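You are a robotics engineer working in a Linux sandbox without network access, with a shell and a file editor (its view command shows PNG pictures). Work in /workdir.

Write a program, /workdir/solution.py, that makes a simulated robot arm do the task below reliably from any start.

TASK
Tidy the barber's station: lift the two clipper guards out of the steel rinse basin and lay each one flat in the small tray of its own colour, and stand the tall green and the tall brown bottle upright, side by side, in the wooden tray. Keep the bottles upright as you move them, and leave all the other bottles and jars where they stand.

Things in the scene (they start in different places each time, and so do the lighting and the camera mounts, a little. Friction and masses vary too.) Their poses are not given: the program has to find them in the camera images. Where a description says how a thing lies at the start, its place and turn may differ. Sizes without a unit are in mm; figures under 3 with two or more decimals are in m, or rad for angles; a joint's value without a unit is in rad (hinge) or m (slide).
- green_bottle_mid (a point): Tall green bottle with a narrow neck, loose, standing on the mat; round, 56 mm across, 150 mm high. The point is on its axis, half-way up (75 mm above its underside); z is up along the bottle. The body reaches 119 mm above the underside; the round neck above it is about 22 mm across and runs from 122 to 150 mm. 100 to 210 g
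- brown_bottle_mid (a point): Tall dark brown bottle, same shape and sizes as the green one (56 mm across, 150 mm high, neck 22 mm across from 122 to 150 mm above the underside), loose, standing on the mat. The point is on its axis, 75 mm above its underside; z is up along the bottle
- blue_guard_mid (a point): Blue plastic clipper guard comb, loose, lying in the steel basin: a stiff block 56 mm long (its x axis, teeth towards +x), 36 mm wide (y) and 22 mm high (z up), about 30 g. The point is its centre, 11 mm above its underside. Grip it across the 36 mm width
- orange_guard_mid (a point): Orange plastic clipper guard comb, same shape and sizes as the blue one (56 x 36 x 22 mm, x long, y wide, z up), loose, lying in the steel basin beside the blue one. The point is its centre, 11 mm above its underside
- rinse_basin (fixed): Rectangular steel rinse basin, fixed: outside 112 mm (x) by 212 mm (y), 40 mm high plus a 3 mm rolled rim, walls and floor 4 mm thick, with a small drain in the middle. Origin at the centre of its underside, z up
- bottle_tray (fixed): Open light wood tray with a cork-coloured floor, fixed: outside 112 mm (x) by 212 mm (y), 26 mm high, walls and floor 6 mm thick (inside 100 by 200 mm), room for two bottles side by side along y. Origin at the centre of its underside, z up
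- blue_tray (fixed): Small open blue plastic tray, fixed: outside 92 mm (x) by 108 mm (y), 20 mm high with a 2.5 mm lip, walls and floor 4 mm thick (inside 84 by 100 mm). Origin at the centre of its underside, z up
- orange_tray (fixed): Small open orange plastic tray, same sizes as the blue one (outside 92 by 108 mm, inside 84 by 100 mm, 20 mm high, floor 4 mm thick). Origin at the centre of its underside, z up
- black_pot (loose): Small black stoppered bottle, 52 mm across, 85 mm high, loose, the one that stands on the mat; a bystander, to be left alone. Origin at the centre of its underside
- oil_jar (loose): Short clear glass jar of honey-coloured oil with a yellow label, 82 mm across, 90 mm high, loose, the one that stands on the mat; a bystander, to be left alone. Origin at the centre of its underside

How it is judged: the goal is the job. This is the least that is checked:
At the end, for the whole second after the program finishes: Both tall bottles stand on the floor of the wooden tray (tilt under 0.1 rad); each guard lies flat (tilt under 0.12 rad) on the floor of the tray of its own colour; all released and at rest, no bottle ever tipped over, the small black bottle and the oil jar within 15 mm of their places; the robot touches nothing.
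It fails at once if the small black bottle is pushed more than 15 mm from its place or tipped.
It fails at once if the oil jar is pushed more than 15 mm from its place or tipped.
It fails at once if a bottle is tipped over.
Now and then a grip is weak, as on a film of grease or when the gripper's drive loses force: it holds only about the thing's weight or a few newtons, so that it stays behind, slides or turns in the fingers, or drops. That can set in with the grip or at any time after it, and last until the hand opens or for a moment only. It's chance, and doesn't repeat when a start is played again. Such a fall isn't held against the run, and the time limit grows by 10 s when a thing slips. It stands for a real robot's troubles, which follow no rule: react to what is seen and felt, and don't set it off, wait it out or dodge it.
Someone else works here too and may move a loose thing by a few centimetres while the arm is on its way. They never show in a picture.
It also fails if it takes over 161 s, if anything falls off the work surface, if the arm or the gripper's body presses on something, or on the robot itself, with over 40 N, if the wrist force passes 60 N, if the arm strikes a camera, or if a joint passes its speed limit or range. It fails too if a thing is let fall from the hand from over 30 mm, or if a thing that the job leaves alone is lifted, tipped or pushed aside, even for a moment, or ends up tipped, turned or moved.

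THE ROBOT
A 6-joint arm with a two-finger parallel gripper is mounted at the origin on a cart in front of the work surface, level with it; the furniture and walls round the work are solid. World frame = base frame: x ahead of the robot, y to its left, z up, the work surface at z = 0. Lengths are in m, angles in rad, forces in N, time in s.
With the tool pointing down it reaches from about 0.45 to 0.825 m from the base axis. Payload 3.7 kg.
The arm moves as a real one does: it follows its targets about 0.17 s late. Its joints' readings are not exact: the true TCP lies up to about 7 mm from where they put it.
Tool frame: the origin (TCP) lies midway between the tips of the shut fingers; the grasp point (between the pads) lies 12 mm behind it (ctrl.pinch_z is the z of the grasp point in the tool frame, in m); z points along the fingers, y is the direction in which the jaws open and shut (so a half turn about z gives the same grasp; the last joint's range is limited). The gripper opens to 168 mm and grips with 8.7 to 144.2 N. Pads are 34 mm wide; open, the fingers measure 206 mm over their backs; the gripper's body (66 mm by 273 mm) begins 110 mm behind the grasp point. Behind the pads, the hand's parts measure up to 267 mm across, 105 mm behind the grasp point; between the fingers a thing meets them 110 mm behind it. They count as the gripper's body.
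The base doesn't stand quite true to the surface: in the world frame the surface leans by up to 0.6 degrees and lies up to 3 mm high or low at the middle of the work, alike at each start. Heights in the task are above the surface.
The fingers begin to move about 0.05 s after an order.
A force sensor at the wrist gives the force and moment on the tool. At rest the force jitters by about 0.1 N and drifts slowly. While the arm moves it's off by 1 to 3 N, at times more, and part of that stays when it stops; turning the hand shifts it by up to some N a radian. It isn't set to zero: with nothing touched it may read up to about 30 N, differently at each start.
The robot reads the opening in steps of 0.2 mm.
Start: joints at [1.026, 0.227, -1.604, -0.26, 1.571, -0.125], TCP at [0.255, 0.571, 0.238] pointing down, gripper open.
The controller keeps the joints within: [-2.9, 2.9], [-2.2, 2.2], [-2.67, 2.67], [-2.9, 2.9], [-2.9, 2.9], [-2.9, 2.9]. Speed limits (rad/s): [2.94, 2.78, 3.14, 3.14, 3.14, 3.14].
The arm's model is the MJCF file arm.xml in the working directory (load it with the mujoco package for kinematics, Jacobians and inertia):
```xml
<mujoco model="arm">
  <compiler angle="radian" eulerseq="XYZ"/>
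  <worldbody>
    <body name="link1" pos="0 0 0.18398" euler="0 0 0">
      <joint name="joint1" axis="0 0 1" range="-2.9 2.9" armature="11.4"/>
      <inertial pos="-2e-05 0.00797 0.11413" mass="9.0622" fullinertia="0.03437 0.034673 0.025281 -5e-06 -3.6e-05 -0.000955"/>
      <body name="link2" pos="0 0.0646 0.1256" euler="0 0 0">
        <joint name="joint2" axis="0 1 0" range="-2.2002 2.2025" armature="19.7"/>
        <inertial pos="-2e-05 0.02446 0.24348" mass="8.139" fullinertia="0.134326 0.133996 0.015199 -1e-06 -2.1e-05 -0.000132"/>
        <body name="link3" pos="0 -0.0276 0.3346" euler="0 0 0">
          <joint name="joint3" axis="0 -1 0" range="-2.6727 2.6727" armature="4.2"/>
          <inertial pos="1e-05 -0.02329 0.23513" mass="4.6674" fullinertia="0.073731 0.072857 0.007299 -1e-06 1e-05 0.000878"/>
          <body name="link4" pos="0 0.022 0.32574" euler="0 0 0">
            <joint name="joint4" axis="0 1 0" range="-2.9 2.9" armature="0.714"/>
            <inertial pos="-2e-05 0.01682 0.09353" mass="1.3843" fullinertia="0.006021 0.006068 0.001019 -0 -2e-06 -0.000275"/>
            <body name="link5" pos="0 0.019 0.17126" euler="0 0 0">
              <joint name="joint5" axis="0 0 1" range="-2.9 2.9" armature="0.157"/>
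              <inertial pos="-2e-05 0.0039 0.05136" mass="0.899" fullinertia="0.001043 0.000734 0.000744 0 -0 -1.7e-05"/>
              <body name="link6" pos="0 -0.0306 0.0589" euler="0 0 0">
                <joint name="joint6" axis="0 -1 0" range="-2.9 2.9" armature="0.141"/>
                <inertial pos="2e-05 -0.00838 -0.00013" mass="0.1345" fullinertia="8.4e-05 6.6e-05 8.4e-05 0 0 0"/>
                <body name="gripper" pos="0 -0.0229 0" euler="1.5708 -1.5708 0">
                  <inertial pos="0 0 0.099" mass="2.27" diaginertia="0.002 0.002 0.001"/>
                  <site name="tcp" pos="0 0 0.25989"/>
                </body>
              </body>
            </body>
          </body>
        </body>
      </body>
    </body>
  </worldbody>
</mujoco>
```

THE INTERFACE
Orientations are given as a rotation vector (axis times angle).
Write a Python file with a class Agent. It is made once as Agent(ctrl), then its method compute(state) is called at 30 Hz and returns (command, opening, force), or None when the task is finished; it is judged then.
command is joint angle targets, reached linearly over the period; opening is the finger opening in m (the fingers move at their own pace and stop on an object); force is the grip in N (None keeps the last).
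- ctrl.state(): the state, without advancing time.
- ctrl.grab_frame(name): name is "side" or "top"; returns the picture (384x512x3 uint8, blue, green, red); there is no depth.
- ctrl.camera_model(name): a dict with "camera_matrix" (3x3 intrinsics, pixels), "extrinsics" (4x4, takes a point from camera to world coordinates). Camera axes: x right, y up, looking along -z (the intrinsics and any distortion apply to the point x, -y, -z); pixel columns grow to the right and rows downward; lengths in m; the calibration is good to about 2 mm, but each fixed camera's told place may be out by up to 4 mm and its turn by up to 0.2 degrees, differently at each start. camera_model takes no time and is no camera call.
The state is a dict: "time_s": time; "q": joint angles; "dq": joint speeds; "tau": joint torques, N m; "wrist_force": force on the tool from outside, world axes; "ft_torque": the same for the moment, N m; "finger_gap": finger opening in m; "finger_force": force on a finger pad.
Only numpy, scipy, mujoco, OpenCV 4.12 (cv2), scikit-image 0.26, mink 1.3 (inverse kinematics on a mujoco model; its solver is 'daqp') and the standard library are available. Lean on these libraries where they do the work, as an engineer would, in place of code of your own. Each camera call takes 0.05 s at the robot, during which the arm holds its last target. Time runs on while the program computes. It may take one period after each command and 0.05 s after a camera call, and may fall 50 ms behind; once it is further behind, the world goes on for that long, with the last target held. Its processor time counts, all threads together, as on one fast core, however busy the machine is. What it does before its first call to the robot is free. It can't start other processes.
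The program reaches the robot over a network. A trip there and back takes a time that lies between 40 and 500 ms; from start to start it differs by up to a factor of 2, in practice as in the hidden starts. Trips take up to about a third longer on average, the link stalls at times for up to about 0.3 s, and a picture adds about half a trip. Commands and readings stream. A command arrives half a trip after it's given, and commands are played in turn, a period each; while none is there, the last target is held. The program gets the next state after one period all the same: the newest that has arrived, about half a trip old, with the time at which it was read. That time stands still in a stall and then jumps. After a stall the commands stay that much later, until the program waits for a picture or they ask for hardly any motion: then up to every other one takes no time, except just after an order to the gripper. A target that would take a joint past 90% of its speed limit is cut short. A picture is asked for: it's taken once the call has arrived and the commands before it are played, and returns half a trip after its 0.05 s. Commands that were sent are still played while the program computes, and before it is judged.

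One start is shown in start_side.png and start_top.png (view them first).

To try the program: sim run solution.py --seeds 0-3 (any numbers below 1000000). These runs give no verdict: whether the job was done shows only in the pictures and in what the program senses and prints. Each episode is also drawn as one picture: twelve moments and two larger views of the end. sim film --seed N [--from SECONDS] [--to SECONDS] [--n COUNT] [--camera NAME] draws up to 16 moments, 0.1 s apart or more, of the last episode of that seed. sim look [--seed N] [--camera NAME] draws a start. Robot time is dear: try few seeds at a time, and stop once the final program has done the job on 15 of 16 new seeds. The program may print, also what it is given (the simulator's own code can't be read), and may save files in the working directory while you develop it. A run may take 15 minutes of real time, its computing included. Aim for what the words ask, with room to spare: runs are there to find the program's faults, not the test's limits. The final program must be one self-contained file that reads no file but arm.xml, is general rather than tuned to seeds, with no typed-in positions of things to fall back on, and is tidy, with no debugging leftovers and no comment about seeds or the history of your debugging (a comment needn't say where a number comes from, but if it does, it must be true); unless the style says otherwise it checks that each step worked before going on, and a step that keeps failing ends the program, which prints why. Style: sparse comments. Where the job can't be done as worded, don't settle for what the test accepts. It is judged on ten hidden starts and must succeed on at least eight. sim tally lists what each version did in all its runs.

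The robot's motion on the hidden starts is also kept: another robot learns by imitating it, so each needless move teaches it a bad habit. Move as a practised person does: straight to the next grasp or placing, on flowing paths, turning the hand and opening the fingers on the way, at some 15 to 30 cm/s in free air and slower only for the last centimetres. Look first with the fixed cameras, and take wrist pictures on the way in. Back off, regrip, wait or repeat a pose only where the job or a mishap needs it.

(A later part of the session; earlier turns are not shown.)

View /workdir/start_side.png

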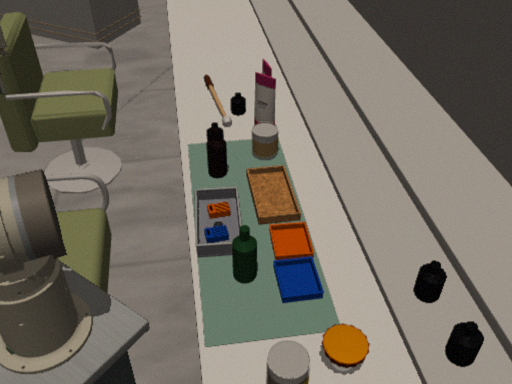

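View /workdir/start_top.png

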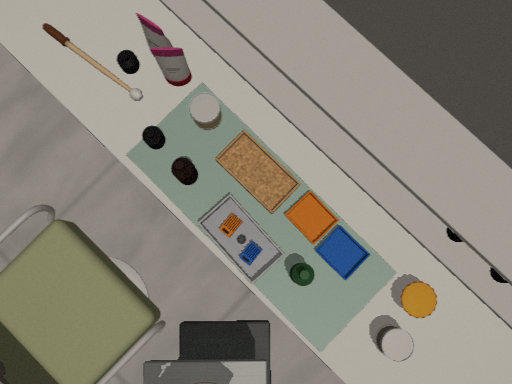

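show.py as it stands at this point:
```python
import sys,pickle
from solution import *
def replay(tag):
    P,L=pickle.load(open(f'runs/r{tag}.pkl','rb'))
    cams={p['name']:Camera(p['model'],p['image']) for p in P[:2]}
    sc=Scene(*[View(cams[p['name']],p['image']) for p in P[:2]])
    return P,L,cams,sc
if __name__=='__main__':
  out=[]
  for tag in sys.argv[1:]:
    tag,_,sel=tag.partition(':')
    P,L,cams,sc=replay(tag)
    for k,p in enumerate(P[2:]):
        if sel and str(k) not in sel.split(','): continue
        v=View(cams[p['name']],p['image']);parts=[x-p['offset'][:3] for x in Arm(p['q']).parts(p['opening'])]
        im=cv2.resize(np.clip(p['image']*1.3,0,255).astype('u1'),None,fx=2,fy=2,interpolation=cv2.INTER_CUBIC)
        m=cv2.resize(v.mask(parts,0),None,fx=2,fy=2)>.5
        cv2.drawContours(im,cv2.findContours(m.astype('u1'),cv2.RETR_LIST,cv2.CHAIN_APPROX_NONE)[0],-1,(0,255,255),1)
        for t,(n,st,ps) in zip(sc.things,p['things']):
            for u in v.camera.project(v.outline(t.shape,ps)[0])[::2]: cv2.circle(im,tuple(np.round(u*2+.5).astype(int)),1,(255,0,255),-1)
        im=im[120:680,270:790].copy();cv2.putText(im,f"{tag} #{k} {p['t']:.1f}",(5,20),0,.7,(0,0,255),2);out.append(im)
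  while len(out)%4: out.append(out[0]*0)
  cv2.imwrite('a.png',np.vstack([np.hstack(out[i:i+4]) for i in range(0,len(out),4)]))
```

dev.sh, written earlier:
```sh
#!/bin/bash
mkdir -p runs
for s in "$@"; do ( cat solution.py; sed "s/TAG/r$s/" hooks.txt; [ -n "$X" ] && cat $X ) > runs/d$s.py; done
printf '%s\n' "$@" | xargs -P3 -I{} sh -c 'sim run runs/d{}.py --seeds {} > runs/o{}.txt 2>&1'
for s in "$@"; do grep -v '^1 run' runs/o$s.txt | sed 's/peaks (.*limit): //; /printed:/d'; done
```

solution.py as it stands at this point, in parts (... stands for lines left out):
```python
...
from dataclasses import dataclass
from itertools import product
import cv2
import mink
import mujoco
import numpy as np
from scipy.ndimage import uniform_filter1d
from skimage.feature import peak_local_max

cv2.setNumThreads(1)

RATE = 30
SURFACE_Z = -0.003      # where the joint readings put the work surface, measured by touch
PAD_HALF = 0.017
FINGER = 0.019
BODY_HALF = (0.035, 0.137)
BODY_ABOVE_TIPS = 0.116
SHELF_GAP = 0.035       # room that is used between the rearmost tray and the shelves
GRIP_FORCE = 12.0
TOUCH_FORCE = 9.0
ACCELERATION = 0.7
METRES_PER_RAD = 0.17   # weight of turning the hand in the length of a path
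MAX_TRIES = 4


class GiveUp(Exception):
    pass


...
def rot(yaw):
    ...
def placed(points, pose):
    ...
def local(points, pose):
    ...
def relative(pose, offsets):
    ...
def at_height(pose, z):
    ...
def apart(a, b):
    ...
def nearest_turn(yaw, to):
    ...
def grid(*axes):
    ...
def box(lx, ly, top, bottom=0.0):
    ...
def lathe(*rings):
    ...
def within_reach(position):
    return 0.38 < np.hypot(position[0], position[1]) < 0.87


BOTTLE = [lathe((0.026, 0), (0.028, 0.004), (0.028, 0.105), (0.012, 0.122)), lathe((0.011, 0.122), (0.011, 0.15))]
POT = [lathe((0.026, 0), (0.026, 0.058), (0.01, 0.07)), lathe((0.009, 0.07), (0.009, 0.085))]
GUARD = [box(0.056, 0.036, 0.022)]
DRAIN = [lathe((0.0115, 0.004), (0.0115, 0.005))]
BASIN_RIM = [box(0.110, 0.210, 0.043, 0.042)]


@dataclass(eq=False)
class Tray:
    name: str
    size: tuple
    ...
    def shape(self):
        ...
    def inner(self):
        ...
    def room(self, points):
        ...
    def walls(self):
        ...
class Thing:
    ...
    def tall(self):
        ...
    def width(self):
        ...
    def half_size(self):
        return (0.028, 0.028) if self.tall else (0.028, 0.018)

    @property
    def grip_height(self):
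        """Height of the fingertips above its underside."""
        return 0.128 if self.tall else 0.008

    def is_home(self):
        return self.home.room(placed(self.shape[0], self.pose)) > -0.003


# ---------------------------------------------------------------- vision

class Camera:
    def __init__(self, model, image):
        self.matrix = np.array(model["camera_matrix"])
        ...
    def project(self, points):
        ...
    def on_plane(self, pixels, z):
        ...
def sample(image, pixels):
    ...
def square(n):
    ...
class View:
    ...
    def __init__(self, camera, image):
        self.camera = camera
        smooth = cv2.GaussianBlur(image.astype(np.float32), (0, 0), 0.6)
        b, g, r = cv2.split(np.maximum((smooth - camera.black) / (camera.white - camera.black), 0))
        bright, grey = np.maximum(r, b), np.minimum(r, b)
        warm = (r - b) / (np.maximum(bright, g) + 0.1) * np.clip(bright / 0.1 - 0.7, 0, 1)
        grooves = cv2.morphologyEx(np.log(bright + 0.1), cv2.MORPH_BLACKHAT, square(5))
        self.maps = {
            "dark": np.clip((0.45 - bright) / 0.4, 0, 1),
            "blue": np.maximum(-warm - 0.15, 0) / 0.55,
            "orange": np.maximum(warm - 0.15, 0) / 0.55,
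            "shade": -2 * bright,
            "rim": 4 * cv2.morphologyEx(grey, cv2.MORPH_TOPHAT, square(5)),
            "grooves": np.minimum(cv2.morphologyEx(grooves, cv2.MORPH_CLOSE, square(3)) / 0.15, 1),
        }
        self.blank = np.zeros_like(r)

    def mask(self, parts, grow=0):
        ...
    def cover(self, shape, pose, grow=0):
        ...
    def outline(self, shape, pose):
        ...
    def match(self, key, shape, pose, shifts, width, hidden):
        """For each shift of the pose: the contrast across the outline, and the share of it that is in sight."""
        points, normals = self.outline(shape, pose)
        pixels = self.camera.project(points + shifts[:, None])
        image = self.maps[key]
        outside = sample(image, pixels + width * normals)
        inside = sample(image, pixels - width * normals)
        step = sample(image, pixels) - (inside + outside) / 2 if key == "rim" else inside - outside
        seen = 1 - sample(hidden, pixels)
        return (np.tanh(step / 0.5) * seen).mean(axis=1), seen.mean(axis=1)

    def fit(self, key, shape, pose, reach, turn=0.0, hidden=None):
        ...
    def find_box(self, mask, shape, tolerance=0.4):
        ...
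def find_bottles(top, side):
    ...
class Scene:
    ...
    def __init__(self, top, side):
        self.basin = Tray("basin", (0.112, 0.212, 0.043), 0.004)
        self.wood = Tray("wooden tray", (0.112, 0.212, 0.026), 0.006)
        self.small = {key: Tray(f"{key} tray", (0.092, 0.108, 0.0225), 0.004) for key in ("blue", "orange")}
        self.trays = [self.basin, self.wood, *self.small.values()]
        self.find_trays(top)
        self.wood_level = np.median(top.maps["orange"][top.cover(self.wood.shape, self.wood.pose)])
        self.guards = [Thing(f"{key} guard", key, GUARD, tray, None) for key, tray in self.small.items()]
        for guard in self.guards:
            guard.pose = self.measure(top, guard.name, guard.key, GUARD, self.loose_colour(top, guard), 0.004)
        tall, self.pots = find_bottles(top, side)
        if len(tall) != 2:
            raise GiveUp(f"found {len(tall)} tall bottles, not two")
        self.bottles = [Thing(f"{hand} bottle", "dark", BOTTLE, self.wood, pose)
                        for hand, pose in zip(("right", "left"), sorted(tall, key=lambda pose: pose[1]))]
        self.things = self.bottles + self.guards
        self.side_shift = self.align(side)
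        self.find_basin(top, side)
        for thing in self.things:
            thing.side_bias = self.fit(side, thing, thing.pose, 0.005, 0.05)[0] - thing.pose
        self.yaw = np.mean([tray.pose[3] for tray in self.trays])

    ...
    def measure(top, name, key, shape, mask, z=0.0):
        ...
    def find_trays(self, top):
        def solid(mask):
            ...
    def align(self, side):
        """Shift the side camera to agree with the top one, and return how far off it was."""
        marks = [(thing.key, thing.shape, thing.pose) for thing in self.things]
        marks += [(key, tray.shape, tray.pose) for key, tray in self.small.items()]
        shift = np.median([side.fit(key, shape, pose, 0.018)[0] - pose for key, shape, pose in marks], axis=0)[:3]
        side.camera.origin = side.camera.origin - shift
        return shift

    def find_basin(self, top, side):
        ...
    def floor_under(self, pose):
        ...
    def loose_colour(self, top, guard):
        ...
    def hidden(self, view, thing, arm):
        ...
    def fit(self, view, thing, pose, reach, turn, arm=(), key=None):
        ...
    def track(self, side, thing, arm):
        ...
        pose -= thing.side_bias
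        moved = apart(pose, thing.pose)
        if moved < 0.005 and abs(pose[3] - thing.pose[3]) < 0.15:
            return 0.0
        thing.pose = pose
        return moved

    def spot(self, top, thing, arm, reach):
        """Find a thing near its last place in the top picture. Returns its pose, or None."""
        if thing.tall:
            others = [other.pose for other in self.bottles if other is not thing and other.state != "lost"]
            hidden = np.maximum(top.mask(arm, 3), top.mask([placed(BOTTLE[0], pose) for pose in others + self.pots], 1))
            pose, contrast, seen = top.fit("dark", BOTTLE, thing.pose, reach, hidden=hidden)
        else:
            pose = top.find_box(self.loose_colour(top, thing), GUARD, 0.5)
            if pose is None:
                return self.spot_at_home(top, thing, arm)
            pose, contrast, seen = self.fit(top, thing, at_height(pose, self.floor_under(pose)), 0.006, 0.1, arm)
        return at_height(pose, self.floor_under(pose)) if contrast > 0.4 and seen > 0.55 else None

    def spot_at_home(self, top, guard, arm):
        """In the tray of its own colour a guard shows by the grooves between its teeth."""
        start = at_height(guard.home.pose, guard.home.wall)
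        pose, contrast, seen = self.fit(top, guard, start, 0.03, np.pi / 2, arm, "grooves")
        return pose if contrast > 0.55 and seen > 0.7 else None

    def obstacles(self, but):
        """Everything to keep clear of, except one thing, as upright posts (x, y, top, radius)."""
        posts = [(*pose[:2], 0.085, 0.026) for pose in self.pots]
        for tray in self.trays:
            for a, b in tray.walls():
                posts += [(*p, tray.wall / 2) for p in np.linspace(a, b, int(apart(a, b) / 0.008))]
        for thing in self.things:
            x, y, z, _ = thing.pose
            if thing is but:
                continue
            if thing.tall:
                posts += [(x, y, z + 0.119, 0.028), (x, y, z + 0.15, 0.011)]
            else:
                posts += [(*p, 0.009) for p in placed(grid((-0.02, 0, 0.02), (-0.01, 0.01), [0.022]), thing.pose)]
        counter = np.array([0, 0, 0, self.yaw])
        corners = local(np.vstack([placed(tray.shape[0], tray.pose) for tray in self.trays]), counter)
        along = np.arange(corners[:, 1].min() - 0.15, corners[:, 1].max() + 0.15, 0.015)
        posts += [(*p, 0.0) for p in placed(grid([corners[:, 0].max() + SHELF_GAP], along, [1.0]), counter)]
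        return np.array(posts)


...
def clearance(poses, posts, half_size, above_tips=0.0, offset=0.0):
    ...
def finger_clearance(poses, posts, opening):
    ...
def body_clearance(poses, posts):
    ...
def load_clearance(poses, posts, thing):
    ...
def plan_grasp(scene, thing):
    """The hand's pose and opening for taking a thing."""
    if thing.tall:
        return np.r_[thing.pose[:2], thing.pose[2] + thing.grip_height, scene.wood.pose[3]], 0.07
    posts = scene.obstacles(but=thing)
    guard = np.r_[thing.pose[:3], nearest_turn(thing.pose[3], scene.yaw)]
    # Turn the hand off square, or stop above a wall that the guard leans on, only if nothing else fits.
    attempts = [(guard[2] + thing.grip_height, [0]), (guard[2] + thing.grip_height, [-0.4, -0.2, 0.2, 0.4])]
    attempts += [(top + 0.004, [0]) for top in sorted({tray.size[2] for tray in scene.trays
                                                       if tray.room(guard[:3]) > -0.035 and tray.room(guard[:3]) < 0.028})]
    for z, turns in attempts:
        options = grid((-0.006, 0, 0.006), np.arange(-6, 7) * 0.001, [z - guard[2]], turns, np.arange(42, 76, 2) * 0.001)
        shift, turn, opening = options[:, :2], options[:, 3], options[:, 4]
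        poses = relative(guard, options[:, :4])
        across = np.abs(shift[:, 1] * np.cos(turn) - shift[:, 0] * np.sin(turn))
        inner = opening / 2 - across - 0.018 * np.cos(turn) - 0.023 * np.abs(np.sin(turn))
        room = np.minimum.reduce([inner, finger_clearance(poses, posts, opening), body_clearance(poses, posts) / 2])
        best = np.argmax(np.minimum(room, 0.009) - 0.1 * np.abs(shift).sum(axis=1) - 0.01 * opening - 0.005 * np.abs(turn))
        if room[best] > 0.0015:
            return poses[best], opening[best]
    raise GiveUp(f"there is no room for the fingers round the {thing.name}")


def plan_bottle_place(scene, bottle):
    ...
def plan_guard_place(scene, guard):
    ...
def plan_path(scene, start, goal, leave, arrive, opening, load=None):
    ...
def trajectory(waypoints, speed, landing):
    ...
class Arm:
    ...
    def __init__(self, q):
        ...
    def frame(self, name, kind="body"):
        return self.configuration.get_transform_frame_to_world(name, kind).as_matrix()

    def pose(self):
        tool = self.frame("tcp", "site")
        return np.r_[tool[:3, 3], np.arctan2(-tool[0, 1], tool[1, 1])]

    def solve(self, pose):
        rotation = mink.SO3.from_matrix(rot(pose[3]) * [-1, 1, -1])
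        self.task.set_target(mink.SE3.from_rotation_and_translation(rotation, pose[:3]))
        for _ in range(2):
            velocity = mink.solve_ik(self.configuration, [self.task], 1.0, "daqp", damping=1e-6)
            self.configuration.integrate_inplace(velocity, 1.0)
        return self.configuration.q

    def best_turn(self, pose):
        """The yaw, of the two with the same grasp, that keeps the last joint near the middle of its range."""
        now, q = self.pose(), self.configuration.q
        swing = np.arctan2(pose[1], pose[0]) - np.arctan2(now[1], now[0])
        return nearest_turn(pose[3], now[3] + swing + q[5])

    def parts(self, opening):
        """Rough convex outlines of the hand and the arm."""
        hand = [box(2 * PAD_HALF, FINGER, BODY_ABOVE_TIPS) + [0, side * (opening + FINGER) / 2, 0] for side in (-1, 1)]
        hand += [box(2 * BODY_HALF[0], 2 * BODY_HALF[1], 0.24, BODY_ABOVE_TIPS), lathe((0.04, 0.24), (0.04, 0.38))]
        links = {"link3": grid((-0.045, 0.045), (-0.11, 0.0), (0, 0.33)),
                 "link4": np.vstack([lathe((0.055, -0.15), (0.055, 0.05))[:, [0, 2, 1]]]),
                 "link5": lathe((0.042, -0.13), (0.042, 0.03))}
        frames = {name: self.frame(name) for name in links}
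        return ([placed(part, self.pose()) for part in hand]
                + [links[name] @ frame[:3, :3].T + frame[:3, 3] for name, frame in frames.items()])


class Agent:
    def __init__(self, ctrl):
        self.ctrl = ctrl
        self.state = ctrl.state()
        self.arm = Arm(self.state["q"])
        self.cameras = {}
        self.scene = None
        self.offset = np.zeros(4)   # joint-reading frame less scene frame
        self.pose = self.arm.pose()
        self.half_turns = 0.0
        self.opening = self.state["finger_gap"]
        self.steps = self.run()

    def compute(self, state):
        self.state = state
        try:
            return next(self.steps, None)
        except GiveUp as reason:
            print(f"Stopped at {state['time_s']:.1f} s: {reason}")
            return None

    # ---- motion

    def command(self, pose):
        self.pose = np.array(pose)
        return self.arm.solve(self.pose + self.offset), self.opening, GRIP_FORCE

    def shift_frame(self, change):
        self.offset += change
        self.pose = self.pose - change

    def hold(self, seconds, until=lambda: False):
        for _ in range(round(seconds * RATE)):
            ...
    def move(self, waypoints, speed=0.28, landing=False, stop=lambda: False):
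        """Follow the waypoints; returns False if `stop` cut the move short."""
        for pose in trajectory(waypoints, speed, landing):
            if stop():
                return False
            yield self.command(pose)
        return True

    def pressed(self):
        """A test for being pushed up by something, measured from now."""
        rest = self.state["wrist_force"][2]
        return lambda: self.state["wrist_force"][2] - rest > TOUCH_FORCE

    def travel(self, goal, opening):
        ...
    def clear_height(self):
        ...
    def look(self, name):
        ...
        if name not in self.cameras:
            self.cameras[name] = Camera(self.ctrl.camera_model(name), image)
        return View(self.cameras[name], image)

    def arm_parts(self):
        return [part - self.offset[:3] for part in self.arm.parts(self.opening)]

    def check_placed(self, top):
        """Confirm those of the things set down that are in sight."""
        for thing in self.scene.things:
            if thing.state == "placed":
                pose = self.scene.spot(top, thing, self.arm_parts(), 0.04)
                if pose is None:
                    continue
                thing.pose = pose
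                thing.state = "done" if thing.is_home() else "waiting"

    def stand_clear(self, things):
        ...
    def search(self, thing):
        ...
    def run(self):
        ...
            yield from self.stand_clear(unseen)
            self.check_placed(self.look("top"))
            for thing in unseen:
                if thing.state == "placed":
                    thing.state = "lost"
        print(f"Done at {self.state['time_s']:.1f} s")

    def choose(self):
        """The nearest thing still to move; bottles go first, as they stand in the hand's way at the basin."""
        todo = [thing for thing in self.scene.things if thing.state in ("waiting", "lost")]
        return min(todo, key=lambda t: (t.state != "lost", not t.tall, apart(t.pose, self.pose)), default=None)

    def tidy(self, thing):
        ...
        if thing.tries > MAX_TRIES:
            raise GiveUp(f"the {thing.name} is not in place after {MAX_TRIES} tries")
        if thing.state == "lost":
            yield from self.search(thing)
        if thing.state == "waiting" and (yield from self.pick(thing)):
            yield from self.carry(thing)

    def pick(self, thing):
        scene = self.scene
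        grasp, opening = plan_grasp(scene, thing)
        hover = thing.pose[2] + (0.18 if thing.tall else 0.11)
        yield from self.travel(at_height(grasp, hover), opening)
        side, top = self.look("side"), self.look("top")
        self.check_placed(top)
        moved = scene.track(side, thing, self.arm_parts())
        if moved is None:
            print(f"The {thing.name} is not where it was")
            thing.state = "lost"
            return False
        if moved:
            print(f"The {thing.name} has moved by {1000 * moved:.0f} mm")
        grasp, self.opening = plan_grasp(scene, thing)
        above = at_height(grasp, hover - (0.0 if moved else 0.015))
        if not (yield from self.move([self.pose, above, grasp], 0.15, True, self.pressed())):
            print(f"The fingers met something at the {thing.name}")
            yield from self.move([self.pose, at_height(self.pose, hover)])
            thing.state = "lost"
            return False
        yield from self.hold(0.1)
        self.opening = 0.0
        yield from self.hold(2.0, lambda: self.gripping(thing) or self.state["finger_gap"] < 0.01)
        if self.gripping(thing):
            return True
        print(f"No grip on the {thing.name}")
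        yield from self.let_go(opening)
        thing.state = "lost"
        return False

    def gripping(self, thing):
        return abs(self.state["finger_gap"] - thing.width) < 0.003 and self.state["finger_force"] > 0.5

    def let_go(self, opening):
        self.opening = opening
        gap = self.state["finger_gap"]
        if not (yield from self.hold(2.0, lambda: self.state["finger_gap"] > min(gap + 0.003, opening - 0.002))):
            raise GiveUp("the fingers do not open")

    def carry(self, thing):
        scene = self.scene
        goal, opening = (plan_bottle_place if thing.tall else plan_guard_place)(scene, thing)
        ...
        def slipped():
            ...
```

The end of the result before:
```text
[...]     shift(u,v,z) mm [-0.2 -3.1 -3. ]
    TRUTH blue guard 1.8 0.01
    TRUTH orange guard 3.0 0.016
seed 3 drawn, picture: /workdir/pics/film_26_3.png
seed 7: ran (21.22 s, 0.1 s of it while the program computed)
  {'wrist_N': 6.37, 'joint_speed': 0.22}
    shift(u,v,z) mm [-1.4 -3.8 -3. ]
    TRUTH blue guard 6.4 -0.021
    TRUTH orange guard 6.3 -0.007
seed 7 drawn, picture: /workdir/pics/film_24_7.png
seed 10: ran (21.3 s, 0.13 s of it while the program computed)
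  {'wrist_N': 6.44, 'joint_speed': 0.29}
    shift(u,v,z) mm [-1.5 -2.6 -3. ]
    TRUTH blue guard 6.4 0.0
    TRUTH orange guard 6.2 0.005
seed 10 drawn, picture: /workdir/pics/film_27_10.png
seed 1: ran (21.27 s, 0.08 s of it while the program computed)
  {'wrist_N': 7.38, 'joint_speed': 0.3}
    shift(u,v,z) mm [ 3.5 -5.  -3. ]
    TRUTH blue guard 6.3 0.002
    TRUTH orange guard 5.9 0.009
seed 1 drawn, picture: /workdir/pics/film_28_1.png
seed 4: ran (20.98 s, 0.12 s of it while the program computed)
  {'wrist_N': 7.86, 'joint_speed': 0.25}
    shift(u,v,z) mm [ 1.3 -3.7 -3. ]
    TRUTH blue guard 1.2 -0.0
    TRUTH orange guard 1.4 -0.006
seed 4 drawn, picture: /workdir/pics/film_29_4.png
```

```bash
cd /workdir; cat > hf.py <<'E'
from show import *
import re
np.set_printoptions(precision=1,suppress=True,linewidth=200)
def fit(v,img,shape,pose,sat,keep=None):
    pose=pose.copy();pts,n=v.outline(shape,pose)
    if keep is not None: k=keep(local(pts,pose));pts,n=pts[k],n[k]
    t=np.arange(-.014,.0141,.0004);sh=grid(t,t,[0])@rot(pose[3]).T;px=v.camera.project(pts+sh[:,None])
    d=np.linalg.norm(sample(img,px+.8*n)-sample(img,px-.8*n),axis=-1)
    sc=np.tanh(d/sat).mean(1);k=sc.argmax();return sh[k],sc[k]
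D=[]
for tag in (0,3,7,10,1,4):
    P,L,cams,sc=replay(tag);tr=np.mean([float(x) for x in re.findall(r'TRUTH \w+ guard (\S+)',open(f'runs/o{tag}.txt').read())])
    for p in P[2:]:
        if p['name']=='top':
            c=cams['top'];v=View(c,p['image']);img=cv2.GaussianBlur(p['image'].astype('f4'),(0,0),.6)/(c.white-c.black)
            a=Arm(p['q']).pose()-[0,0,-.003,0];D.append((tag,tr,v,img,a))
R=rot(-np.pi/4)
for r,z in product((.030,.031,.032,.033),(.36,.375,.39)):
    o=[fit(v,img,[lathe((r,z),(r,z+.0001))],a,.2) for tag,tr,v,img,a in D];e=np.array([x[0]@R*1e3 for x in o]).reshape(6,5,3);T=np.array([d[1] for d in D]).reshape(6,5)
    print('cap',r,z,np.mean([x[1] for x in o]).round(2),(e[...,1]-T).mean(0),(e[...,1]-T).std(0),e[...,0].mean(0),(e[...,0]-e[...,0].mean(1,keepdims=True)).std(0))
for w,z in product((0,.002),(.25,.257,.264)):
    o=[fit(v,img,[box(.066-w,.273-w,z+.0001,z)],a,.2,lambda q:abs(q[:,1])>.07) for tag,tr,v,img,a in D];e=np.array([x[0]@R*1e3 for x in o]).reshape(6,5,3)
    print('body',w,z,np.mean([x[1] for x in o]).round(2),(e[...,1]-T).mean(0),(e[...,1]-T).std(0),e[...,0].mean(0),(e[...,0]-e[...,0].mean(1,keepdims=True)).std(0))
E
python hf.py
```

```text
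cap 0.03 0.36 0.77 [ 4.4 -6.3  0.7  1.5  3.1] [1.4 1.5 2.1 1.1 1.3] [-2.3 -0.4  2.5  2.7 -1.4] [0.8 0.9 0.6 0.6 0.6]
cap 0.03 0.375 0.84 [-0.7 -3.8 -1.8 -1.4 -1.8] [1.3 1.6 1.6 1.5 1.4] [-3.3 -1.3 -0.6 -0.6 -1.5] [0.4 0.8 0.6 0.6 0.7]
cap 0.03 0.39 0.88 [-6.2 -0.7 -4.3 -4.5 -6.8] [1.4 1.3 1.1 2.3 2. ] [-3.7 -1.8 -3.7 -3.5 -0.7] [0.5 0.6 0.7 0.5 0.6]
cap 0.031 0.36 0.87 [ 4.2 -6.   0.5  1.5  3. ] [1.3 1.5 2.1 0.8 1.2] [-2.4  0.5  2.6  2.6 -1.3] [0.5 0.6 0.5 0.4 0.8]
cap 0.031 0.375 0.89 [-1.2 -3.2 -2.  -1.4 -2.2] [1.3 1.6 1.5 1.5 1.5] [-2.8 -0.7 -0.6 -0.4 -1.2] [0.5 0.5 0.9 0.4 0.7]
cap 0.031 0.39 0.9 [-7.2  0.1 -4.7 -4.9 -7.9] [1.3 1.3 1.1 2.5 2. ] [-3.8 -2.5 -4.2 -4.4 -1.4] [0.4 0.6 1.  0.4 0.7]
cap 0.032 0.36 0.9 [ 3.2 -5.5  0.1  1.   1.8] [1.3 1.6 1.8 1.1 1.4] [-2.5 -0.4  2.4  1.7 -1.8] [0.5 0.7 1.  0.6 1. ]
cap 0.032 0.375 0.89 [-2.4 -2.6 -2.7 -2.3 -3.2] [1.3 1.3 1.7 1.9 1.3] [-3.5 -1.3 -1.4 -1.4 -1.4] [0.5 0.5 0.7 0.5 0.9]
cap 0.032 0.39 0.86 [-7.4  1.1 -5.  -5.5 -8.2] [1.3 1.7 1.2 2.6 2. ] [-3.9 -2.3 -4.6 -4.5 -1.1] [0.6 0.7 0.7 0.5 0.5]
cap 0.033 0.36 0.87 [ 2.9 -4.7 -0.1  0.5  1.6] [1.2 2.2 1.9 1.1 1.3] [-2.8 -0.2  1.7  1.7 -1.6] [0.6 0.6 0.4 0.3 1. ]
cap 0.033 0.375 0.82 [-2.4 -0.9 -3.2 -2.6 -3.3] [1.3 2.1 2.  1.6 1.3] [-3.1 -1.8 -2.6 -1.5 -1.3] [0.6 0.8 1.  1.1 0.9]
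cap 0.033 0.39 0.76 [-7.8  3.  -6.9 -6.5 -9.3] [1.5 1.3 1.  2.5 0.9] [-4.3 -2.7 -7.2 -5.4 -0.7] [1.  0.7 0.4 1.4 0.6]
body 0 0.25 0.69 [-1.4 -1.6 -2.  -1.6 -2.6] [1.5 1.5 2.6 1.9 2.4] [-2.1 -0.3  0.   0.1 -1.1] [0.5 0.8 0.8 0.4 0.7]
body 0 0.257 0.68 [-2.2 -2.5 -1.9 -1.5 -2.4] [1.9 1.3 1.3 1.3 2.1] [-2.2 -0.7 -1.2 -1.1 -0.9] [0.5 0.8 0.7 0.6 0.6]
body 0 0.264 0.68 [-2.7 -1.3 -2.8 -2.7 -3.2] [1.3 0.9 1.5 1.3 1.4] [-2.5 -1.1 -2.3 -2.5 -0.6] [0.7 0.9 0.8 0.6 0.8]
body 0.002 0.25 0.68 [-1.5 -0.5 -2.4 -2.6 -3. ] [1.2 1.  2.5 1.9 1.1] [-2.8 -0.7 -0.3 -0.5 -1. ] [0.7 0.7 0.8 0.7 1.1]
body 0.002 0.257 0.69 [-3.6 -1.2 -2.8 -3.1 -5.1] [1.9 2.  2.7 2.7 1.8] [-3.  -1.1 -1.6 -1.6 -1. ] [0.7 0.5 0.8 0.6 0.9]
body 0.002 0.264 0.69 [-3.9 -1.5 -3.  -3.5 -4.9] [2.3 1.2 1.1 2.9 2.8] [-3.4 -1.4 -2.8 -2.5 -0.9] [0.8 0.6 0.9 0.4 0.7]
```

```bash
cd /workdir; python - <<'E'
src=open('hf.py').read().split('for r,z in')[0]
exec(src)
T=np.array([d[1] for d in D]).reshape(6,5)
for z in (.377,):
    o=[fit(v,img,[lathe((.0315,z),(.0315,z+.0001))],a,.3) for tag,tr,v,img,a in D];e=np.array([x[0]@R*1e3 for x in o]).reshape(6,5,3);print(np.c_[T[:,0],e[...,1]-T,e[...,0]],np.array([x[1] for x in o]).min())
o=[fit(v,img,[box(.066,.273,.2601,.26)],a,.3,lambda q:abs(q[:,1])>.07) for tag,tr,v,img,a in D];e=np.array([x[0]@R*1e3 for x in o]).reshape(6,5,3);print(np.c_[T[:,0],e[...,1]-T,e[...,0]])
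for tag in (0,3,7,10,1,4):
    P,L,cams,sc=replay(tag);row=[]
    for p in P[2:]:
        if p['name']=='side':
            c=cams['side'];v=View(c,p['image']);img=cv2.GaussianBlur(p['image'].astype('f4'),(0,0),.6)/(c.white-c.black)
            a=Arm(p['q']).pose()-[0,0,-.003,0];a[3]=nearest_turn(a[3],-.8)
            s,q=fit(v,img,[box(.034,.017,.05)+[0,-p['opening']/2-.0085,0]],a,.3,lambda q:(q[:,2]<.04)&(q[:,1]<-p['opening']/2-.015));row+=[(s@R*1e3)[:2],round(float(q),2)]
    print(tag,sc.side_shift@R*1e3,*row)
E
```

```text
[[ 6.1 -1.2 -2.1 -2.4 -2.  -1.7 -0.8  0.3  1.4  0.9  0.5]
 [ 2.4 -1.2 -2.  -0.8  0.2 -2.4 -1.6  1.2 -0.2  1.4  1.2]
 [ 6.3 -4.2 -4.3 -3.8 -4.8 -5.1 -3.5 -0.7 -0.7 -1.7 -2. ]
 [ 6.3 -3.4 -3.1 -5.5 -4.7 -5.1 -1.9 -0.3 -0.4 -1.1 -0.8]
 [ 6.1 -3.8 -2.2 -3.1 -3.3 -4.6 -6.8 -4.9 -5.8 -6.1 -4.8]
 [ 1.3 -2.   0.  -1.8 -0.4 -2.9 -5.6 -4.8 -5.2 -4.7 -2.8]] 0.69114554
[[ 6.1 -0.8 -1.  -2.7 -1.5 -0.5 -0.   1.6  2.2  1.3  1.4]
 [ 2.4 -2.  -1.6  0.  -0.7 -2.  -0.4  2.4  0.1  1.6  1.6]
 [ 6.3 -3.1 -4.4 -3.  -4.  -4.3 -1.9  0.1 -0.6 -1.3 -0.4]
 [ 6.3 -3.  -1.9 -4.3 -3.8 -3.9 -1.5 -1.  -0.4 -1.5  0.9]
 [ 6.1 -3.  -2.2 -2.2 -2.9 -3.4 -5.7 -4.1 -5.2 -5.6 -4.4]
 [ 1.3 -1.2 -0.4 -0.2 -0.9 -2.9 -3.6 -4.4 -5.1 -4.  -2. ]]
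0 [-5.4 -4.   0. ] [-2.9  3.4] 0.8 [5. 8.] 0.8 [ 7. -4.] 0.5 [10.2 -8.1] 0.45
3 [-0.2  2.3  0. ] [5.6 0.4] 0.83 [4.4 6. ] 0.77 [-0.8 -6.2] 0.66 [15.6  6.1] 0.56
7 [-3.4  0.6  0. ] [-5.4  5.8] 0.63 [4.7 8.3] 0.82 [9.4 4.3] 0.55 [ 1.4 -3.5] 0.58
10 [-3.5  3.5  0. ] [-3.9  4.1] 0.68 [2.7 9.1] 0.63 [ 8.8 -3.5] 0.67 [ 0.8 -1.2] 0.59
1 [ 8.6 -2.6  0. ] [-10.    1.4] 0.85 [-1.4  9.2] 0.7 [-6.3  5.8] 0.77 [-4.2  1.8] 0.58
4 [3.4 0.8 0. ] [-10.    0.2] 0.76 [0.1 3.6] 0.78 [-7.2 -6.8] 0.6 [11.9  5.9] 0.66
```

```bash
cd /workdir; python - <<'E'
s=open('solution.py').read()
def rep(a,b):
    global s
    assert s.count(a)==1,(s.count(a),a)
    s=s.replace(a,b)
rep('''PAD_HALF = 0.017
''','''TIP_LEAN = 0.004        # the fingertips lie this much further from the base than the top of the hand
PAD_HALF = 0.017
''')
rep("MAX_TRIES = 4","MAX_TRIES = 5")
rep('''BASIN_RIM = [''','''HAND_TOP = [box(0.066, 0.273, 0.26, 0.259)]
BASIN_RIM = [''')
rep('''        b, g, r = cv2.split(np.maximum((smooth - camera.black) / (camera.white - camera.black), 0))
''','''        colour = np.maximum((smooth - camera.black) / (camera.white - camera.black), 0)
        b, g, r = cv2.split(colour)
''')
rep('''            "shade": -2''','''            "edge": 1.5 * colour,
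            "shade": -2''')
rep('''        step = sample(image, pixels) - (inside + outside) / 2 if key == "rim" else inside - outside
''','''        step = inside - outside
        if key == "rim":
            step = sample(image, pixels) - (inside + outside) / 2
        elif key == "edge":
            step = np.linalg.norm(step, axis=-1)
''')
rep("        self.side_shift = self.align(side)\n","        self.align(side)\n")
rep(''', and return how far off it was."""''','''."""''')
rep("        return shift\n","")
a=s.index("    def spot(self, top");b=s.index("    def obstacles(")
s=s[:a]+'''    def spot(self, top, thing, arm, reach):
        """Find a thing in the top picture, a bottle within `reach` of its last place. Returns whether it was found."""
        if thing.tall:
            others = [other.pose for other in self.bottles if other is not thing and other.state != "lost"]
            taken = top.mask([placed(lathe((0.02, 0.06)), pose) for pose in others + self.pots])
            pose, contrast, seen = top.fit("dark", BOTTLE, thing.pose, reach, hidden=np.maximum(taken, top.mask(arm, 3)))
        elif (pose := top.find_box(self.loose_colour(top, thing), GUARD, 0.5)) is not None:
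            pose, contrast, seen = self.fit(top, thing, at_height(pose, self.floor_under(pose)), 0.006, 0.1, arm)
        else:
            # In the tray of its own colour a guard shows by the grooves between its teeth.
            pose = at_height(thing.home.pose, thing.home.wall)
            pose, contrast, seen = self.fit(top, thing, pose, 0.03, np.pi / 2, arm, "grooves")
        if contrast < 0.5 or seen < 0.75:
            return False
        thing.pose = at_height(pose, self.floor_under(pose))
        thing.state = "done" if self.is_finished(thing) else "waiting"
        return True

    def is_finished(self, thing):
        """In its tray and, if it is the first bottle there, leaving room for the second."""
        if thing.home.room(placed(thing.shape[0], thing.pose)) < -0.003:
            return False
        alone = thing.tall and any(other.state in ("waiting", "lost") for other in self.bottles if other is not thing)
        return not alone or abs(local(thing.pose[:3], self.wood.pose)[1]) > 0.01

    def update(self, top, arm):
        """Refresh whatever the arm leaves in plain sight of the top camera."""
        behind_arm = top.mask(arm, 3)
        for thing in self.things:
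            if thing.state != "lost" and behind_arm[top.cover(thing.shape, thing.pose, 1)].mean() < 0.05:
                self.spot(top, thing, arm, 0.045)

'''+s[b:]
rep('''
    def is_home(self):
        return self.home.room(placed(self.shape[0], self.pose)) > -0.003
''','')
rep('''    """The hand's pose and opening for taking a thing."""''','''    """The hand's pose and opening for taking a thing, and the error in position that they allow."""''')
rep("scene.wood.pose[3]], 0.07\n","scene.wood.pose[3]], 0.07, PAD_HALF\n")
rep('''            return poses[best], opening[best]
''','''            return poses[best], opening[best], room[best]
''')
rep('''    attempts += [(top + 0.004, [0]) for top in sorted({tray.size[2] for tray in scene.trays
                                                       if tray.room(guard[:3]) > -0.035 and tray.room(guard[:3]) < 0.028})]
''','''    attempts += [(tray.size[2] + 0.004, [0]) for tray in scene.trays if -0.03 < tray.room(guard[:3]) < 0.016]
''')
a=s.index("    def parts(self, opening)");b=s.index("class Agent")
s=s[:a]+'''    def links(self):
        """Rough convex outlines of the wrist, the elbow and the forearm."""
        outlines = {"link3": grid((-0.045, 0.045), (-0.11, 0.0), (0, 0.33)),
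                    "link4": lathe((0.055, -0.15), (0.055, 0.05))[:, [0, 2, 1]],
                    "link5": lathe((0.042, -0.13), (0.042, 0.03)),
                    "gripper": lathe((0.04, -0.12), (0.04, 0))}
        frames = {name: self.frame(name) for name in outlines}
        return [outlines[name] @ frame[:3, :3].T + frame[:3, 3] for name, frame in frames.items()]

    def parts(self, opening):
        hand = [box(2 * PAD_HALF, FINGER, BODY_ABOVE_TIPS) + [0, side * (opening + FINGER) / 2, 0] for side in (-1, 1)]
        hand.append(box(2 * BODY_HALF[0], 2 * BODY_HALF[1], 0.26, BODY_ABOVE_TIPS))
        return [placed(part, self.pose()) for part in hand] + self.links()


'''+s[b:]
rep("        self.half_turns = 0.0\n","        self.sightings = []         # readings of the offset from the top camera\n")
a=s.index("    def check_placed(");b=s.index("    def choose(")
s=s[:a]+'''    def look_down(self):
        """Take a top picture with the arm at rest: refresh the scene, and measure where the hand really is."""
        top = self.top = self.look("top")
        self.scene.update(top, self.arm_parts())
        hidden = top.mask([part - self.offset[:3] for part in self.arm.links()], 3)
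        hand, contrast, _ = top.fit("edge", HAND_TOP, self.pose, 0.015, 0.02, hidden)
        if contrast > 0.25:
            tips = hand[:2] * (1 + TIP_LEAN / np.linalg.norm(hand[:2]))
            self.sightings.append((self.pose + self.offset)[:2] - tips)
        if not self.sightings:
            raise GiveUp("cannot see the hand in the top picture")
        self.shift_frame(np.r_[np.median(self.sightings, axis=0) - self.offset[:2], 0, 0])

    def stand_clear(self, things, radius):
        """Take the hand just far enough aside for the top camera to see the things, and look."""
        wanted = self.top.mask([placed(lathe((radius, 0.02)), thing.pose) for thing in things]) > 0
        offsets = grid(np.arange(-5, 1) * 0.05, np.arange(-3, 9) * 0.05, [0], [0])
        goals = relative(np.r_[self.pose[:2], 0.19, self.scene.yaw], offsets[np.argsort(np.linalg.norm(offsets, axis=1))])
        reach = np.linalg.norm(goals[:, :2], axis=1)
        free = body_clearance(goals, self.scene.obstacles(but=None)) > 0.02
        model = Arm(self.arm.configuration.q)
        for goal in goals[free & (reach > 0.46) & (reach < 0.72)]:
            model.solve(goal + self.offset, 5)
            if not self.top.mask(model.parts(self.opening), 4)[wanted].any():
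                break
        else:
            raise GiveUp("cannot get the arm out of the camera's way")
        yield from self.travel(goal, max(self.opening, 0.04))
        yield from self.hold(0.2)
        self.look_down()

    def search(self, thing):
        yield from self.stand_clear([thing], 0.08)
        if not self.scene.spot(self.top, thing, self.arm_parts(), 0.13):
            raise GiveUp(f"cannot find the {thing.name} " + ("standing upright" if thing.tall else "lying flat"))

    # ---- the job

    def run(self):
        self.top = self.look("top")
        scene = self.scene = Scene(self.top, self.look("side"))
        self.shift_frame(np.array([0, 0, SURFACE_Z, self.arm.best_turn(scene.wood.pose) - scene.wood.pose[3]]))
        while any(thing.state != "done" for thing in scene.things):
            if thing := self.choose():
                yield from self.tidy(thing)
                continue
            unseen = [thing for thing in scene.things if thing.state == "placed"]
            yield from self.stand_clear(unseen, 0.045)
            for thing in unseen:
                if thing.state == "placed":
                    thing.state = "lost"
        print(f"Done at {self.state['time_s']:.1f} s")

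'''+s[b:]
rep("        self.scene = None\n","        self.scene = None\n        self.top = None             # the newest top picture\n")
rep("    def solve(self, pose):","    def solve(self, pose, steps=2):");rep("for _ in range(2):\n            velocity","for _ in range(steps):\n            velocity")
a=s.index("    def pick(");b=s.index("    def gripping(")
s=s[:a]+'''    def pick(self, thing):
        scene = self.scene
        grasp, opening, _ = plan_grasp(scene, thing)
        hover = thing.pose[2] + (0.18 if thing.tall else 0.11)
        yield from self.travel(at_height(grasp, hover), opening)
        side = self.look("side")
        self.look_down()
        for bottle in scene.bottles:
            if bottle.state == "placed":
                scene.confirm(side, bottle, self.arm_parts())
        moved = scene.track(side, thing, self.arm_parts())
        grasp, opening, room = plan_grasp(scene, thing)
        if moved != 0:
            print(f"The {thing.name} has moved")
            if moved is None or room < 0.007:
                thing.state = "lost"
                return False
        self.opening = opening
        above = at_height(grasp, hover - (0.004 if thing.tall else 0.03))
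        if not (yield from self.move([self.pose, above, grasp], 0.15, True, self.pressed())):
            print(f"The fingers met something at the {thing.name}")
            yield from self.recoil(hover)
            thing.state = "lost"
            return False
        yield from self.hold(0.1)
        self.opening = thing.width - SQUEEZE
        yield from self.hold(2.0, lambda: self.gripping(thing) or self.slipped(thing))
        if self.gripping(thing):
            return True
        print(f"No grip on the {thing.name}")
        yield from self.let_go(opening)
        thing.state = "lost"
        return False

    def slipped(self, thing):
        return self.state["finger_gap"] < thing.width - 0.003

'''+s[b:]
rep("TOUCH_FORCE = 9.0\n","SQUEEZE = 0.007         # the fingers are sent this far past a thing's width\nTOUCH_FORCE = 9.0\n")
rep('''    def spot(self, top''','''    def confirm(self, side, bottle, arm):
        """The side picture's check that a bottle stands where it was put."""
        pose, contrast, seen = self.fit(side, bottle, bottle.pose, 0.012, 0, arm)
        if contrast > 0.45 and seen > 0.5 and apart(pose, bottle.pose) < 0.012:
            bottle.state = "done"

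    def spot(self, top''')
rep('''    def pressed(self):''','''    def recoil(self, z):
        """Rise at once, before the commands still on their way take the hand any deeper."""
        for _ in range(3):
            yield self.command(self.pose + [0, 0, 0.008, 0])
        yield from self.move([self.pose, at_height(self.pose, max(self.pose[2], z))])

    def pressed(self):''')
a=s.index("        trail = [")
s=s[:a]+'''        if (yield from self.move(path, 0.25, True, lambda: self.slipped(thing))):
            yield from self.hold(0.13)
        if self.slipped(thing):
            print(f"The {thing.name} slipped")
            thing.pose = at_height(Arm(self.state["q"]).pose() - self.offset, 0)
            thing.state = "lost"
            self.opening = opening
            yield from self.recoil(leave)
            return
        yield from self.let_go(opening)
        thing.pose = at_height(goal, thing.home.wall)
        thing.state = "placed"
'''
open('solution.py','w').write(s)
h=open('hooks.txt').read()
a=h.index("    def shift_frame");b=h.index("    def compute")
h=h[:a]+'''    def look_down(s):
        b={t.name:(t.pose.copy(),t.state) for t in s.scene.things};n=len(_FITS)
        super().look_down()
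        print(round(s.state['time_s'],1),'hand',(s.sightings[-1]@rot(-np.pi/4)[:2,:2]*1e3).round(1),[(t.name[:6],t.state,(local(t.pose[:3],b[t.name][0])[:2]*1e3).round(1).tolist()) for t in s.scene.things if t.state!=b[t.name][1] or apart(t.pose,b[t.name][0])>.0015],' '.join(f"{k[:3]}{r[1]:.2f}/{r[2]:.1f}" for k,r in _FITS[n:]))
'''+h[b:]
open('hooks.txt','w').write(h)
E
./dev.sh 2 6 9 5 11 8
```

```text
seed 2: ran (30.91 s, 0.57 s of it while the program computed)
  {'wrist_N': 21.77, 'joint_speed': 0.32}
    3.8 hand [-2.3 -9. ] [] dar0.94/1.0 blu0.92/1.0 ora0.95/1.0 edg0.66/0.6
    track left bottle [ 0.  -3.4] 0.0 c 0.74 seen 0.86
    9.6 hand [-6.7 -6.3] [('left b', 'done', [0.7, -0.7])] dar0.85/1.0 blu0.91/1.0 ora0.94/1.0 edg0.72/0.7
    track right bottle [0.4 1.6] 0.0 c 0.88 seen 0.73
    15.4 hand [-5.2 -6.7] [] edg0.75/0.7
    track orange guard [-0.8  1.7] 0.05 c 0.95 seen 0.62
    21.6 hand [-4.7 -7.2] [] edg0.80/0.6
    track blue guard [-0.3 -1.1] 0.01 c 0.93 seen 1.0
    28.6 hand [-6.3 -3.8] [('blue g', 'waiting', [23.0, -4.6])] dar0.90/1.0 dar0.86/1.0 gro0.63/1.0 ora0.74/0.1 edg0.71/0.6
    29.2 hand [-6.2 -3.5] [('blue g', 'done', [-20.8, 0.4])] dar0.90/1.0 dar0.86/1.0 gro0.59/1.0 edg0.71/0.6
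    Stopped at 29.2 s: cannot find the orange guard lying flat
seed 2 drawn, picture: /workdir/pics/film_30_2.png
seed 6: stopped at 18.32 s: the force at the wrist passed 60 N (18.32 s, 0.24 s of it while the program computed)
  {'wrist_N': 75.11, 'joint_speed': 0.32}
    3.6 hand [-2.5 13.8] [] dar0.71/1.0 ora0.84/1.0 edg0.49/0.6
    track left bottle [-2.   0.3] 0.0 c 0.77 seen 0.78
    10.1 hand [-6.9 -2.6] [('left b', 'done', [0.9, 11.3])] dar0.84/1.0 blu0.86/1.0 edg0.66/0.7
    track right bottle [0.3 2.5] 0.0 c 0.88 seen 0.78
    16.6 hand [-6.3 18.1] [('right ', 'done', [-1.9, 6.4])] dar0.83/1.0 dar0.85/1.0 edg0.50/0.7
    track blue guard [-0.4 -0.4] 0.04 c 0.88 seen 1.0
seed 6 drawn, picture: /workdir/pics/film_31_6.png
seed 9: ran (32.7 s, 0.51 s of it while the program computed)
  {'wrist_N': 7.23, 'joint_speed': 0.34}
    4.0 hand [ -4.6 -10.4] [] dar0.91/1.0 blu0.84/0.9 ora0.90/1.0 edg0.61/0.6
    track left bottle [ 0.4 -3.8] 0.0 c 0.73 seen 0.85
    10.6 hand [-6.6 -8.2] [('left b', 'done', [0.7, -0.1])] dar0.83/1.0 ora0.89/1.0 edg0.75/0.7
    track right bottle [-1.8  0.4] 0.0 c 0.84 seen 0.75
    17.3 hand [ -5.9 -10.9] [('right ', 'done', [-2.1, 0.6])] dar0.81/1.0 dar0.76/1.0 edg0.76/0.7
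    track orange guard [-0.4 -1. ] 0.07 c 0.88 seen 1.0
    23.8 hand [-7.2 -8.1] [('orange', 'done', [-3.2, -5.3])] dar0.81/1.0 dar0.77/1.0 gro0.70/1.0 edg0.67/0.7
    track blue guard [-1.7  1.7] -0.06 c 0.9 seen 0.66
    30.8 hand [-7.5 -6.7] [('blue g', 'done', [-3.2, -2.4])] dar0.81/1.0 dar0.76/1.0 gro0.77/1.0 gro0.70/1.0 edg0.58/0.7
    Done at 30.8 s
seed 9 drawn, picture: /workdir/pics/film_32_9.png
seed 5: ran (31.19 s, 0.48 s of it while the program computed)
  {'wrist_N': 9.17, 'joint_speed': 0.36}
    3.8 hand [ 0.5 -4.4] [] dar0.91/1.0 blu0.83/1.0 edg0.59/0.6
    track left bottle [-0.  -6.8] 0.0 c 0.82 seen 0.83
    10.2 hand [-4.4 -4.7] [('left b', 'done', [1.1, 0.3])] dar0.85/1.0 ora0.90/1.0 edg0.76/0.7
    track right bottle [-0.1  2.1] 0.0 c 0.88 seen 0.73
    16.5 hand [-4.1 -2.8] [('right ', 'done', [-2.1, -0.8])] dar0.84/1.0 dar0.81/1.0 edg0.53/0.7
    track orange guard [ 0.8 -1.4] -0.05 c 0.91 seen 1.0
    23.2 hand [-4.5 -3.5] [('orange', 'done', [-1.7, 2.3])] dar0.84/1.0 dar0.82/1.0 gro0.86/1.0 edg0.51/0.7
    track blue guard [0.3 2.5] 0.04 c 0.92 seen 0.62
    29.5 hand [-4.7 -2. ] [('blue g', 'done', [-3.3, 2.3])] dar0.84/1.0 dar0.81/1.0 gro0.78/1.0 gro0.86/1.0 edg0.48/0.7
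    Done at 29.5 s
seed 5 drawn, picture: /workdir/pics/film_33_5.png
seed 11: ran (38.27 s, 0.67 s of it while the program computed)
  {'wrist_N': 4.76, 'joint_speed': 0.37}
    3.7 hand [ 5.6 -0.8] [] dar0.92/1.0 blu0.90/1.0 edg0.74/0.6
    track left bottle [1.4 2. ] 0.0 c 0.7 seen 0.82
    The left bottle slipped
    8.3 hand [-1.3 -0.1] [] dar0.92/1.0 blu0.92/1.0 ora0.91/1.0 edg0.71/0.6
    9.7 hand [ 5.9 -0.8] [] dar0.92/1.0 blu0.91/1.0 edg0.73/0.6
    track left bottle [1.3 2.4] 0.0 c 0.7 seen 0.82
    16.0 hand [-2.4  0.7] [('left b', 'done', [-0.7, 0.7])] dar0.87/1.0 blu0.92/1.0 ora0.91/0.9 edg0.83/0.7
    track right bottle [0.8 0.8] 0.0 c 0.87 seen 0.76
    22.6 hand [-0.2 -0.8] [('right ', 'done', [-2.7, 0.7])] dar0.88/1.0 dar0.83/1.0 edg0.53/0.7
    track blue guard [ 0.7 -0.7] 0.04 c 0.91 seen 1.0
    29.5 hand [-2.8  1.4] [('blue g', 'waiting', [-33.0, -9.4])] dar0.88/1.0 dar0.83/1.0 gro0.63/0.9 edg0.47/0.7
    track orange guard [0.7 1.8] 0.03 c 0.92 seen 0.63
    36.1 hand [-8.5  1.2] [('orange', 'done', [-2.8, -18.4])] dar0.88/1.0 dar0.83/1.0 gro0.50/1.0 edg0.72/0.3
    track blue guard [ 62.1 -25. ] -0.01 c 0.47 seen 0.85
    Stopped at 36.1 s: there is no room for the fingers round the blue guard
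seed 11 drawn, picture: /workdir/pics/film_34_11.png
seed 8: ran (40.04 s, 1.11 s of it while the program computed)
  {'wrist_N': 6.88, 'joint_speed': 0.31}
    3.6 hand [-0.3 -4.8] [] dar0.91/1.0 blu0.87/1.0 ora0.86/1.0 edg0.60/0.6
    track left bottle [0.  1.4] 0.0 c 0.68 seen 0.84
    10.2 hand [-4.6 -1.1] [('left b', 'done', [-0.1, -0.7])] dar0.87/1.0 blu0.86/1.0 edg0.67/0.7
    track right bottle [0.4 0.4] 0.0 c 0.81 seen 0.72
    16.7 hand [-4.1 -3.5] [('right ', 'done', [-2.3, -0.0])] dar0.85/1.0 dar0.82/1.0 edg0.56/0.7
    track blue guard [ 0.3 -1.1] -0.01 c 0.85 seen 1.0
    23.4 hand [-5.8 -1.7] [('blue g', 'done', [-6.8, 0.2])] dar0.85/1.0 dar0.83/1.0 gro0.74/1.0 edg0.49/0.7
    track orange guard [ 0.7 -0.7] -0.02 c 0.95 seen 0.66
    29.8 hand [-5.5 -1.6] [('blue g', 'waiting', [-16.0, 0.5]), ('orange', 'done', [-1.0, 0.5])] dar0.85/1.0 dar0.83/1.0 gro0.72/0.9 gro0.64/1.0 edg0.50/0.7
    31.4 hand [-5.5 -0.2] [] dar0.85/1.0 dar0.82/1.0 edg0.61/0.7
    track blue guard [ 39.2 -43.4] 0.02 c 0.35 seen 0.78
    The blue guard has moved
    33.9 hand [-3.7 -2.6] [] dar0.84/1.0 dar0.83/1.0 gro0.65/1.0 edg0.47/0.7
    35.8 hand [-4.6 -0.8] [] dar0.85/1.0 dar0.83/1.0 edg0.62/0.7
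    track blue guard [ 39.2 -43.4] 0.02 c 0.37 seen 0.78
    The blue guard has moved
    38.2 hand [-3.6 -2.3] [] dar0.85/1.0 dar0.83/1.0 gro0.63/1.0 edg0.48/0.7
    Done at 38.2 s
seed 8 drawn, picture: /workdir/pics/film_35_8.png
```

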